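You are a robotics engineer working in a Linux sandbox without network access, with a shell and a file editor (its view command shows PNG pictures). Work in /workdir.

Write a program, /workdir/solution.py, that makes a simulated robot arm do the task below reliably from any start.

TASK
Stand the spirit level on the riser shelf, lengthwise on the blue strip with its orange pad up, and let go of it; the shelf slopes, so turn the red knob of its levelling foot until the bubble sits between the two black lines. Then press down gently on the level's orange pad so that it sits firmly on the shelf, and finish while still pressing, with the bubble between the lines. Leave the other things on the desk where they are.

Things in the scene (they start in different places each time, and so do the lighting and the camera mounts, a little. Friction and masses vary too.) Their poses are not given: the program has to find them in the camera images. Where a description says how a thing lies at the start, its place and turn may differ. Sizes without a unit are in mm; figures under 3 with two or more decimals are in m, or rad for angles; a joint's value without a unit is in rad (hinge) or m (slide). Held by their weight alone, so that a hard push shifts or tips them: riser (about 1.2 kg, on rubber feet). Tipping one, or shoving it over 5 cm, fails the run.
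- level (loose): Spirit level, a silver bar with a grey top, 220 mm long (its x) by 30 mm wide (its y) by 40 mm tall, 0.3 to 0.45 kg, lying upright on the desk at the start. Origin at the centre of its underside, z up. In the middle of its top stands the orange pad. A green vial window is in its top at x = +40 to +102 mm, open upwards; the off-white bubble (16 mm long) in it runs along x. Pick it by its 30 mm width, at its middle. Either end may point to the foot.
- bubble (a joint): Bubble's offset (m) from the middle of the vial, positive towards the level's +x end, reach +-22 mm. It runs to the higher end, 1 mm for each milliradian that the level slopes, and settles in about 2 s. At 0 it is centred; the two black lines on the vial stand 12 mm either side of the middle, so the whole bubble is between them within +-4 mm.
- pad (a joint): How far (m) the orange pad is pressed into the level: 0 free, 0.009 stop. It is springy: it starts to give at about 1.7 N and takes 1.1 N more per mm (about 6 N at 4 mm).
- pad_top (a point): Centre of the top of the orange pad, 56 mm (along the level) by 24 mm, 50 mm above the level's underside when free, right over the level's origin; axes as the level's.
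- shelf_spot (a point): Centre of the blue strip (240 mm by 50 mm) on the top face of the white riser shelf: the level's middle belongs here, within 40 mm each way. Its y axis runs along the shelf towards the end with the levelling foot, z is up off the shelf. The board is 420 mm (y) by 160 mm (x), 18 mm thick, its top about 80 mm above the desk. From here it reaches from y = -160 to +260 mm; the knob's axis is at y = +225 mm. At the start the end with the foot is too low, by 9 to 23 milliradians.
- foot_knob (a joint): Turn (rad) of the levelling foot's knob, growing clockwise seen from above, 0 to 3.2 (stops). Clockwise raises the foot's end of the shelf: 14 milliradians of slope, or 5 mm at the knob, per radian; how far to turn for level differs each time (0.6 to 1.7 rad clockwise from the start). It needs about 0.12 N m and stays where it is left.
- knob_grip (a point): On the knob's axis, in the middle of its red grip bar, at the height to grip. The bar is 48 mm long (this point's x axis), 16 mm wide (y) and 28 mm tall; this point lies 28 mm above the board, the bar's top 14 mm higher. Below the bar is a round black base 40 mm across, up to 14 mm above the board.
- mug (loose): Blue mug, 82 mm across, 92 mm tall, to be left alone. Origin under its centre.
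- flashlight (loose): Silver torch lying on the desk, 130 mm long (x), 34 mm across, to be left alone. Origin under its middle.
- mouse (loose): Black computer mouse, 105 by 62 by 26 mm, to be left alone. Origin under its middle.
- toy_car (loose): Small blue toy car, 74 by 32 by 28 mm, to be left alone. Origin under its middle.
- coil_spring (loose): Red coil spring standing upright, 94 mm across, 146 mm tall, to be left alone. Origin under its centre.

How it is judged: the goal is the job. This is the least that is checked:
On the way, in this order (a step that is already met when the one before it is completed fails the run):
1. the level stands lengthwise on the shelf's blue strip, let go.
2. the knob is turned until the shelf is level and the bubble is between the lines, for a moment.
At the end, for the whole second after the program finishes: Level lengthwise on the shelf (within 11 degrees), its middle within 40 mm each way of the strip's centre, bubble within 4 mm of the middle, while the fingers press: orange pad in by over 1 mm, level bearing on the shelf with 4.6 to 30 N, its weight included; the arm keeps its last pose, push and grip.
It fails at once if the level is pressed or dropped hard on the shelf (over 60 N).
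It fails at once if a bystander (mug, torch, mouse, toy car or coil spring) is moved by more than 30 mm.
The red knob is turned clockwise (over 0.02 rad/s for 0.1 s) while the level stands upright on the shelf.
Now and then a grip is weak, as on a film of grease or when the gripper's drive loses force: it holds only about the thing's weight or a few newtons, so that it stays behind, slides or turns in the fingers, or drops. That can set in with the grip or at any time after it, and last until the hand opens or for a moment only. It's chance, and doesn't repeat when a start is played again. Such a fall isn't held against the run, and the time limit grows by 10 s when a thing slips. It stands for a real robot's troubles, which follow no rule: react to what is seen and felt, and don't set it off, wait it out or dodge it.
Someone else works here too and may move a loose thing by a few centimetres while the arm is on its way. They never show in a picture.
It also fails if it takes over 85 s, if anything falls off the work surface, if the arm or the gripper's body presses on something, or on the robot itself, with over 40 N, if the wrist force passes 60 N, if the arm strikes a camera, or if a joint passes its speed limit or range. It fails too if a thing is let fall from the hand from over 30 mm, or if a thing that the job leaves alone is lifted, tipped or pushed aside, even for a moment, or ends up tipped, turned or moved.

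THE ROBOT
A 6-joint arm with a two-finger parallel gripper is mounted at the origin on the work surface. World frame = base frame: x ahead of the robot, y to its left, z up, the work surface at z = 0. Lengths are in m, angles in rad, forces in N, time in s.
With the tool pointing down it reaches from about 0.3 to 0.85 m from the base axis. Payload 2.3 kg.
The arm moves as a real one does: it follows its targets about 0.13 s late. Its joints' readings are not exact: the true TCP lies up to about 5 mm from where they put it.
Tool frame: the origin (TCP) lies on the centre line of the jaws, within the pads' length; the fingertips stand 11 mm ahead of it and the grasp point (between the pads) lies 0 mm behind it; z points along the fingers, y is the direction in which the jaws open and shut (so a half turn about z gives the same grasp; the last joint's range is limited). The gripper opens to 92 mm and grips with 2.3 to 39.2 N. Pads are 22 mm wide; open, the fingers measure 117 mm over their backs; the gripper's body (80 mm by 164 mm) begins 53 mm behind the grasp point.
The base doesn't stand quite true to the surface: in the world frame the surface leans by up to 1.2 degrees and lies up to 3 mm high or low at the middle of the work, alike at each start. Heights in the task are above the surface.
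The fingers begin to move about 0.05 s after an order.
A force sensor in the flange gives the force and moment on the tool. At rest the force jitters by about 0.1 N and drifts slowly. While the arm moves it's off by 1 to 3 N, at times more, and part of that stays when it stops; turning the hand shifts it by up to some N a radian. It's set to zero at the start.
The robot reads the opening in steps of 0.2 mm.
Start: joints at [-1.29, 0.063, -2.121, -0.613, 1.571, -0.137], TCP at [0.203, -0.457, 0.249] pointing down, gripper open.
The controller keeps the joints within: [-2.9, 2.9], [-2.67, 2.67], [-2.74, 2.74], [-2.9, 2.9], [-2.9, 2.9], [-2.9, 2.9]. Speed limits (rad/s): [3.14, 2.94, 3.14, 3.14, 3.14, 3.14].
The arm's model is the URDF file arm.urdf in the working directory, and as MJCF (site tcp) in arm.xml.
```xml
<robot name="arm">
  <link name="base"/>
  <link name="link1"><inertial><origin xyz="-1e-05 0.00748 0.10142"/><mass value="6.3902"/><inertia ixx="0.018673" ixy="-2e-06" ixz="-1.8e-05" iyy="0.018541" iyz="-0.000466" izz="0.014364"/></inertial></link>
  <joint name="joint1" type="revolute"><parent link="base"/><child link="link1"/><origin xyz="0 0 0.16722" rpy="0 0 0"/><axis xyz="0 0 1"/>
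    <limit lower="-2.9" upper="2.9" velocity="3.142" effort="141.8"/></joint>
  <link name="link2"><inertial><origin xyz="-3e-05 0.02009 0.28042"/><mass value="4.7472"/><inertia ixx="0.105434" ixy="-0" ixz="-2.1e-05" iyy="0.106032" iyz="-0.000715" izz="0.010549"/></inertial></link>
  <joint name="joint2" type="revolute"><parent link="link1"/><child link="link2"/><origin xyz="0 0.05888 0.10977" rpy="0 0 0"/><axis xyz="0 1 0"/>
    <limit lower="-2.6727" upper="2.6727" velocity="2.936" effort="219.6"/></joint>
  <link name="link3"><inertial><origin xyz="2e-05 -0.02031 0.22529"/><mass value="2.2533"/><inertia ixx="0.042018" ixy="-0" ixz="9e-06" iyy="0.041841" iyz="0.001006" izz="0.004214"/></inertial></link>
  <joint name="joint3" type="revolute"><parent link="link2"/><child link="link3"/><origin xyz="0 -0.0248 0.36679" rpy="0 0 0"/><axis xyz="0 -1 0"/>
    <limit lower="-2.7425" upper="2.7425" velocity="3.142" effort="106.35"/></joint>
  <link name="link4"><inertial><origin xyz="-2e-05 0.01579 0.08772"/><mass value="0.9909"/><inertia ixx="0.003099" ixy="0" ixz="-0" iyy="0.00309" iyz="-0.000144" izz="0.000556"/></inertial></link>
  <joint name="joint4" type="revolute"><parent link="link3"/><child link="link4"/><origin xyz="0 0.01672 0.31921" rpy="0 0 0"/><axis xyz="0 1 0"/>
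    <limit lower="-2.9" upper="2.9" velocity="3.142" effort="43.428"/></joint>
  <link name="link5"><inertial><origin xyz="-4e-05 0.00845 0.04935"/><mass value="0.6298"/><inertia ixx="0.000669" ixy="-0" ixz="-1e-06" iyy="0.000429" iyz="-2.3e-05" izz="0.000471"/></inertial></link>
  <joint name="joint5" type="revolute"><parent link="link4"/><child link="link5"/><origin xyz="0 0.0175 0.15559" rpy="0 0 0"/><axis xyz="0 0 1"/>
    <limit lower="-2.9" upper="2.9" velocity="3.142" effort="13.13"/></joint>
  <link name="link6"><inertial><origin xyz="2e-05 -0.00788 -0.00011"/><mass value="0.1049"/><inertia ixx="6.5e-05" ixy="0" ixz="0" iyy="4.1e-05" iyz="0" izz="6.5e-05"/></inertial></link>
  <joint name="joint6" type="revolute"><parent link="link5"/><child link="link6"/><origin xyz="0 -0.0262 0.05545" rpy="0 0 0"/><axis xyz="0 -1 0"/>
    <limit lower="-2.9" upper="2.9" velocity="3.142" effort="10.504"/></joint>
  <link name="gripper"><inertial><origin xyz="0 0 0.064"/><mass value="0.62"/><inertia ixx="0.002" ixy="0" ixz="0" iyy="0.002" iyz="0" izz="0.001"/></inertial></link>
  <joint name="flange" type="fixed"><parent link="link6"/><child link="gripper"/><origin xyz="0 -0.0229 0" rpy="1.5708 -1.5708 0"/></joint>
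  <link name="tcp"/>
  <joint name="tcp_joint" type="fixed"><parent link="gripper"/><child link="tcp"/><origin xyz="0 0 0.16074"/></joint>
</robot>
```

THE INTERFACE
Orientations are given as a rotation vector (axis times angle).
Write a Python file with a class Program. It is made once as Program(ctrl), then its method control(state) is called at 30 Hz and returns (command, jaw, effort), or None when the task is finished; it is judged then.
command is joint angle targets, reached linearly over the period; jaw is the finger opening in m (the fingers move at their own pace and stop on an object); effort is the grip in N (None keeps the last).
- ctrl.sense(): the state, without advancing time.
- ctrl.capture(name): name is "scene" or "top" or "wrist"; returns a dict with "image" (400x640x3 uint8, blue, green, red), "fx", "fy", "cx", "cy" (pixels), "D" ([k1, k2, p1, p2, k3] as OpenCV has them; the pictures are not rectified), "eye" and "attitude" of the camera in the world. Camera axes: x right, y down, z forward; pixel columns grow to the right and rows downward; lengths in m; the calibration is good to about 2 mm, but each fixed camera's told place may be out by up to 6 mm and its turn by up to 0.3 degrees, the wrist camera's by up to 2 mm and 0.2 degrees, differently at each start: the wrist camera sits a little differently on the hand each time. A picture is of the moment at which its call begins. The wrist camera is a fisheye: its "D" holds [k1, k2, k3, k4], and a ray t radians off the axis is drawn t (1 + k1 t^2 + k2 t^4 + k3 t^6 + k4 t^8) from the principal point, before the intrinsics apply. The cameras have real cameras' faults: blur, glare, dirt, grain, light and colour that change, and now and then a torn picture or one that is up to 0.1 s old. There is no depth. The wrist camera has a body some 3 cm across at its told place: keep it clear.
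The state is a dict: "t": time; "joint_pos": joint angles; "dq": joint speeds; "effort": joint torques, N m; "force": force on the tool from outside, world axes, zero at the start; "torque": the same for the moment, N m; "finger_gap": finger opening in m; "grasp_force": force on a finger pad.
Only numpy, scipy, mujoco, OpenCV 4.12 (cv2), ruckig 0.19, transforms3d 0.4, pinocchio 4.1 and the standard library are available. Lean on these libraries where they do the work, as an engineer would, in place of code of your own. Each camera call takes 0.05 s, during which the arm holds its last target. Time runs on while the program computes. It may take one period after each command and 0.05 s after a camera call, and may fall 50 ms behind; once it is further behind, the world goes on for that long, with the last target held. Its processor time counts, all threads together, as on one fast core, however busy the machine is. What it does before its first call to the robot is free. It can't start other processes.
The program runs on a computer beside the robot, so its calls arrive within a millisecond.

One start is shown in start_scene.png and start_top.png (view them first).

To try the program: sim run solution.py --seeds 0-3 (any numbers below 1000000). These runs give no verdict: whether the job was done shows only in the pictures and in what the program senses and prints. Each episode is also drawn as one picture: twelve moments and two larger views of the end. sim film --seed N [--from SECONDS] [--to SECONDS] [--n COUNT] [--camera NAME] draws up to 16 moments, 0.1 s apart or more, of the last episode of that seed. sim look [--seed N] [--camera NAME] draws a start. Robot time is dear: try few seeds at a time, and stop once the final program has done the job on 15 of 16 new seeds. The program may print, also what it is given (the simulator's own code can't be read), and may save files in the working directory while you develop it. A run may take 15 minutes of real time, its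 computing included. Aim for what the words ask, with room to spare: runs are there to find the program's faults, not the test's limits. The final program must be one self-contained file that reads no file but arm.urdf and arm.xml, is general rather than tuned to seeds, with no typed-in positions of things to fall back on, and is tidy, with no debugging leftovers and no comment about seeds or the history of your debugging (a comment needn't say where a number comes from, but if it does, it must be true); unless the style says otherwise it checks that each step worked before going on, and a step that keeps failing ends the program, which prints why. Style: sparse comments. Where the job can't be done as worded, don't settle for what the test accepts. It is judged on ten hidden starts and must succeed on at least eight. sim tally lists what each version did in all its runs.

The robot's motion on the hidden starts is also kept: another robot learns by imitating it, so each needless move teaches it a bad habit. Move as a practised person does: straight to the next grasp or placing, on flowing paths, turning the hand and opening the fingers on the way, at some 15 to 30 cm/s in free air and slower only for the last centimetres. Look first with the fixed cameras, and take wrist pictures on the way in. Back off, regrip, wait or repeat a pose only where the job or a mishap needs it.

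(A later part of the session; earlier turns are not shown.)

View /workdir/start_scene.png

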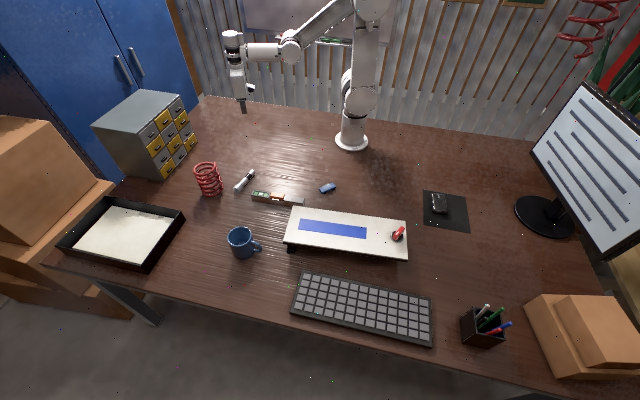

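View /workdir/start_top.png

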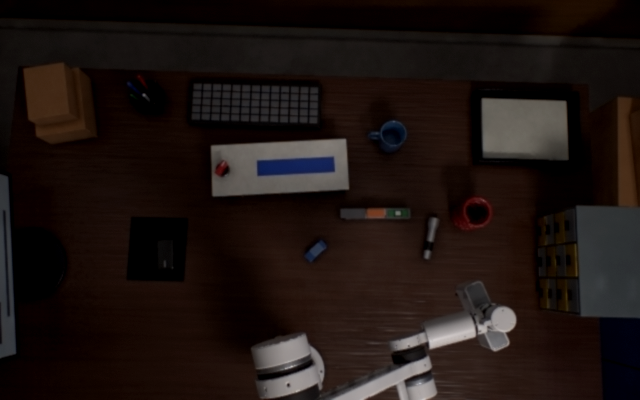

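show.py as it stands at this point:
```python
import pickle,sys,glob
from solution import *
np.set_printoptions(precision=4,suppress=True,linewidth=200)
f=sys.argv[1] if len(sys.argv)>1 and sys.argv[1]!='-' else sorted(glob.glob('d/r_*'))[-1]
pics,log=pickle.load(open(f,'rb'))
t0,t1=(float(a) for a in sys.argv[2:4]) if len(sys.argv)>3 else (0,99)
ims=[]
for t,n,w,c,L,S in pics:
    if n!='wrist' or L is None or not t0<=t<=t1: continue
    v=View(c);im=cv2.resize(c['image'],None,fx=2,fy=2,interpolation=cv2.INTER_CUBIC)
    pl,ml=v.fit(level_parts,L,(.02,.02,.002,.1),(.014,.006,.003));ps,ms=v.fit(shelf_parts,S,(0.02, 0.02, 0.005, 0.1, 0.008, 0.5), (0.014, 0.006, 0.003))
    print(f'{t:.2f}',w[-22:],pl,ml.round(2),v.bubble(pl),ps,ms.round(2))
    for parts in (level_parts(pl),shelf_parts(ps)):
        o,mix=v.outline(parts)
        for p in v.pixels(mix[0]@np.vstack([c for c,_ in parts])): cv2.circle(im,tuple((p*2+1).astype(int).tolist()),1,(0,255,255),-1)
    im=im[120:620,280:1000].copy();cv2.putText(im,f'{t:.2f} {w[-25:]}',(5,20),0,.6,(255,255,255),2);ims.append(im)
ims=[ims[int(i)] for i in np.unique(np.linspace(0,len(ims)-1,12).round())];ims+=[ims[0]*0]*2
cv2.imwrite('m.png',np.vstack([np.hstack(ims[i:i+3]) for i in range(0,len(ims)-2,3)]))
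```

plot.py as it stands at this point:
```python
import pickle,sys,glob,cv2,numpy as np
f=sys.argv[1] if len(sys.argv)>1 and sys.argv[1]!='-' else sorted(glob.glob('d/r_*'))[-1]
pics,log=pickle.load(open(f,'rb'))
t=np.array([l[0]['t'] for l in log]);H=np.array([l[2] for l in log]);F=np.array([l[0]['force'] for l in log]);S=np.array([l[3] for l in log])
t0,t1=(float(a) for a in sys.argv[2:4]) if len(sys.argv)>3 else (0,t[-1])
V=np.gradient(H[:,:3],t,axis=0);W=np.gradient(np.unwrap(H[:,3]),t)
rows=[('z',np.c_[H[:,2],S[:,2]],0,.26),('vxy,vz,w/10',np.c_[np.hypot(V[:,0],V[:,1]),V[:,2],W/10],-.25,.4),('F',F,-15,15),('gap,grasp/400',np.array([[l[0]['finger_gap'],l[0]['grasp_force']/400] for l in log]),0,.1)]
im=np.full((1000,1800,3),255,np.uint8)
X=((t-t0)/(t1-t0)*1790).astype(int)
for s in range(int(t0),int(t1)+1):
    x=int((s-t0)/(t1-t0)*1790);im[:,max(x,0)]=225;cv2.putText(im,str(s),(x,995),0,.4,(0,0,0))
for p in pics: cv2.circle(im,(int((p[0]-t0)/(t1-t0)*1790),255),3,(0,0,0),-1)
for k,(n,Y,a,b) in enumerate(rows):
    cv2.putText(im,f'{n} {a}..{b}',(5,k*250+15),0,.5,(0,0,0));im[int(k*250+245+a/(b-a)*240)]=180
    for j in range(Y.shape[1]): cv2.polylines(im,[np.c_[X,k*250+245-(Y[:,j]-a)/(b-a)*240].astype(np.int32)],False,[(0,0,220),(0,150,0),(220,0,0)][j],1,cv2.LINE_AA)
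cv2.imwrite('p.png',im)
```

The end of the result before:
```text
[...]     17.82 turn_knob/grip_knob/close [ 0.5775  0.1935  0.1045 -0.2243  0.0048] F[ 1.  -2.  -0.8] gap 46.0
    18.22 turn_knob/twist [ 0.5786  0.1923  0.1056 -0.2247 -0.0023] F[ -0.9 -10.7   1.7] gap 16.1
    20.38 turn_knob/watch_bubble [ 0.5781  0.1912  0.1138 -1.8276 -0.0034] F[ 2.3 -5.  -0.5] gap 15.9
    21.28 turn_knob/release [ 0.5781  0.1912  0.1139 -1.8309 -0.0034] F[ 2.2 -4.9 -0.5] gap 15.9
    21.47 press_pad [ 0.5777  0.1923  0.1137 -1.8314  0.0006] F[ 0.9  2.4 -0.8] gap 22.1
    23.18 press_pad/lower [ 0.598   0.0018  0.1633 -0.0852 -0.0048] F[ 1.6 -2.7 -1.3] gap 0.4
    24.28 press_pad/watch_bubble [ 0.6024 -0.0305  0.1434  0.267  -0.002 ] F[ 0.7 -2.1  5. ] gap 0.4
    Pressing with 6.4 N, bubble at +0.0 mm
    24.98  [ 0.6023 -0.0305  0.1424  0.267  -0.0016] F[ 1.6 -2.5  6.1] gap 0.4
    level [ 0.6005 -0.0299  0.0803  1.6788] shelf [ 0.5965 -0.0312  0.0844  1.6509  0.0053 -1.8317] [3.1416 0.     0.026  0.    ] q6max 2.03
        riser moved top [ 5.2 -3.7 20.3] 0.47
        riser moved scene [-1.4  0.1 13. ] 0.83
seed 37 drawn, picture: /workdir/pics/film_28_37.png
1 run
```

```bash
cd /workdir; grep bubble inj_35.txt | head -16; python show.py d/r_1799223864.558512.pkl 7.5 21.5 | cut -c1-170; python plot.py d/r_1799223864.987433.pkl 3 16; python - <<'E'
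import pickle,numpy as np
pics,log=pickle.load(open('d/r_1799223864.987433.pkl','rb'))
for l in log:
    if 7.4<l[0]['t']<8.3: print(round(l[0]['t'],2),round(l[0]['grasp_force'],1),round(l[0]['finger_gap']*1000,1),l[0]['force'].round(1),l[2][2].round(4))
E
```

View /workdir/m.png

View /workdir/p.png

```text
       10.27 bubble None
       10.48 bubble None
       10.70 bubble None
       10.92 bubble None
    13.23 turn_knob/watch_bubble [ 0.4256  0.2347  0.1142 -1.7195  0.0008] F[ 2.1 -2.6  1.9] gap 15.9
       13.80 bubble None
       13.98 bubble None
       14.17 bubble 22.0
       14.35 bubble 21.75
       14.53 bubble 17.25
       14.72 bubble 16.75
       14.90 bubble 16.5
    16.72 turn_knob/watch_bubble [ 0.4253  0.2349  0.1078 -0.534   0.0022] F[-0.8  4.8  7.5] gap 15.9
       17.25 bubble None
       17.43 bubble None
       17.62 bubble None
7.58 reach_knob [0.4727 0.023  0.0792 1.8595] [0.28 0.54] -0.024 [ 0.4697  0.0148  0.0805  1.7653  0.0179 -0.7654] [0.65 0.47 0.34]
8.17 reach_knob [0.4717 0.0189 0.0769 1.851 ] [0.02 0.5 ] -0.024 [ 0.4677  0.0137  0.0824  1.7559  0.0215 -2.4749] [0.44 0.47 0.22]
9.62 reach_knob [0.4788 0.021  0.0784 1.9253] [0.08 0.38] -0.024 [ 0.4712  0.0144  0.0826  1.7729  0.0252 -3.6118] [0.4  0.46 0.76]
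9.83 reach_knob [0.4776 0.0216 0.0791 1.9174] [0.17 0.44] -0.024 [ 0.4708  0.0146  0.0824  1.7722  0.0238 -3.6035] [0.41 0.51 0.93]
10.05 reach_knob [0.4735 0.0182 0.0759 1.8681] [0.17 0.5 ] -0.024 [ 0.4697  0.0144  0.0817  1.7677  0.0192 -3.6288] [0.47 0.61 0.73]
10.27 turn_knob/grip_knob [0.4715 0.0161 0.0742 1.8665] [0.23 0.5 ] None [ 0.4685  0.0143  0.0815  1.7631  0.019  -3.5897] [0.46 0.86 0.82]
10.48 turn_knob/grip_knob [0.4699 0.0136 0.0714 1.8564] [0.29 0.5 ] None [ 0.4678  0.0142  0.0811  1.7606  0.0179 -3.5865] [0.44 0.83 0.93]
10.70 turn_knob/grip_knob [0.4699 0.0124 0.0708 1.8576] [0.28 0.54] None [ 0.468   0.0142  0.0812  1.7619  0.0182 -3.5929] [0.46 0.82 0.81]
10.92 turn_knob/grip_knob [0.4694 0.0106 0.0707 1.8552] [0.29 0.54] None [ 0.468   0.0142  0.0816  1.7615  0.0194 -3.5839] [0.46 0.75 0.91]
13.80 turn_knob/watch_bubble [0.4761 0.0101 0.0777 1.8457] [0.09 0.62] -0.01575 [ 0.4701  0.0137  0.0836  1.7667  0.0002 -4.8523] [0.38 0.44 0.68]
13.98 turn_knob/watch_bubble [0.4761 0.01   0.0775 1.8449] [0.09 0.6 ] -0.015500000000000002 [ 0.4699  0.0136  0.0836  1.7637  0.0015 -4.8745] [0.38 0.44 0.71]
14.17 turn_knob/watch_bubble [0.4762 0.0104 0.0778 1.8506] [0.12 0.58] -0.019500000000000003 [ 0.47    0.0137  0.0837  1.7656  0.0008 -4.8561] [0.38 0.44 0.83]
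14.35 turn_knob/watch_bubble [0.4764 0.0112 0.0786 1.8577] [0.07 0.6 ] -0.019750000000000004 [ 0.47    0.0136  0.0836  1.7656  0.0009 -4.8545] [0.38 0.44 0.79]
14.53 turn_knob/watch_bubble [0.476  0.0105 0.078  1.8493] [0.1  0.58] -0.01575 [ 0.47    0.0137  0.0837  1.7658  0.0014 -4.8512] [0.38 0.44 0.74]
14.72 turn_knob/watch_bubble [0.4759 0.0114 0.0791 1.8535] [0.05 0.6 ] -0.020249999999999997 [ 0.47    0.0137  0.0839  1.7647  0.0026 -4.8685] [0.38 0.44 0.82]
14.90 turn_knob/watch_bubble [0.4753 0.0113 0.079  1.8437] [0.07 0.6 ] -0.020499999999999997 [ 0.4699  0.0136  0.0837  1.7648  0.0019 -4.8612] [0.38 0.44 0.76]
17.25 turn_knob/watch_bubble [0.4703 0.0128 0.0728 1.8549] [0.37 0.52] None [ 0.468   0.0143  0.0812  1.7611  0.0185 -3.668 ] [0.47 0.68 0.97]
17.43 turn_knob/watch_bubble [0.4699 0.0108 0.0712 1.8511] [0.29 0.54] None [ 0.468   0.0143  0.0812  1.761   0.0183 -3.6648] [0.47 0.69 0.98]
17.62 turn_knob/watch_bubble [0.47   0.0106 0.0711 1.8525] [0.27 0.5 ] None [ 0.468   0.0143  0.0812  1.761   0.0183 -3.6642] [0.46 0.68 0.93]
17.80 turn_knob/watch_bubble [0.4699 0.0105 0.071  1.8517] [0.27 0.52] None [ 0.4679  0.0143  0.0812  1.7608  0.0182 -3.6699] [0.47 0.69 0.96]
17.98 turn_knob/watch_bubble [0.47   0.0114 0.0718 1.8518] [0.24 0.52] None [ 0.4679  0.0143  0.0811  1.761   0.0181 -3.6626] [0.46 0.69 0.93]
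19.23 press_pad [0.4697 0.0133 0.0704 1.8574] [0.38 0.58] -0.024 [ 0.4682  0.0146  0.0821  1.7629  0.0128 -3.7043] [0.44 0.75 0.77]
19.52 press_pad [0.4721 0.0067 0.0713 1.8561] [0.4 0.7] -0.021249999999999998 [ 0.4681  0.0147  0.0816  1.7623  0.011  -3.6885] [0.44 0.79 0.9 ]
19.80 press_pad [ 0.4778 -0.0032  0.0777  1.8559] [0.78 0.88] -0.013500000000000002 [ 0.4681  0.0151  0.0815  1.7621  0.0112 -3.7024] [0.49 0.81 0.95]
21.28 press_pad/watch_bubble [ 0.478  -0.0025  0.0774  1.861 ] [0.47 0.86] -0.013500000000000002 [ 0.4682  0.0154  0.0815  1.762   0.012  -3.6877] [0.46 0.78 0.91]
21.47 press_pad/watch_bubble [ 0.478  -0.0025  0.0774  1.8604] [0.45 0.78] -0.013750000000000002 [ 0.4682  0.0154  0.0815  1.7623  0.0118 -3.6855] [0.47 0.78 0.95]
7.43 0.0 41.6 [ 1.5  1.8 -0.4] 0.0267
7.47 0.0 37.2 [ 1.5  1.4 -0.4] 0.0268
7.5 1.6 33.0 [0.2 2.8 0.8] 0.0268
7.53 32.0 29.7 [ 2.9  0.7 -3.6] 0.0268
7.57 32.0 29.7 [ 1.9  1.2 -3.3] 0.0268
7.6 32.0 29.7 [ 1.9  1.3 -2.8] 0.0268
7.63 32.0 29.7 [ 1.8  1.2 -2.7] 0.0268
7.67 32.0 29.7 [ 1.8  1.3 -2.3] 0.0268
7.7 32.0 29.7 [ 1.5  1.5 -1.5] 0.0268
7.73 14.1 29.9 [ 1.5  1.6 -1.6] 0.0268
7.77 9.1 29.9 [ 1.5  1.6 -1.7] 0.0268
7.8 12.0 29.9 [ 1.4  1.3 -4.5] 0.0269
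7.83 12.0 29.9 [ 1.8  1.4 -4.7] 0.027
7.87 12.0 29.9 [ 1.5  1.6 -4.6] 0.0276
7.9 12.0 29.9 [ 1.4  1.9 -4.5] 0.029
7.93 12.0 29.9 [ 1.5  2.  -4.8] 0.0311
7.97 12.0 29.9 [ 1.3  1.  -4.9] 0.034
8.0 12.0 29.9 [ 2.2  1.8 -4.5] 0.0376
8.03 12.0 29.9 [ 3.   1.6 -4.5] 0.0416
8.07 12.0 29.9 [ 2.3  1.7 -4.4] 0.0458
8.1 12.0 29.9 [ 1.9  1.8 -3.8] 0.05
8.13 12.0 29.9 [ 2.1  2.6 -3.8] 0.0539
8.17 12.0 29.9 [ 1.8  2.8 -3.6] 0.0575
8.2 12.0 29.9 [ 1.2  1.7 -3.4] 0.0605
8.23 12.0 29.9 [ 0.7  1.6 -4.1] 0.0627
8.27 12.0 29.9 [ 1.3  1.5 -3.4] 0.0641
```

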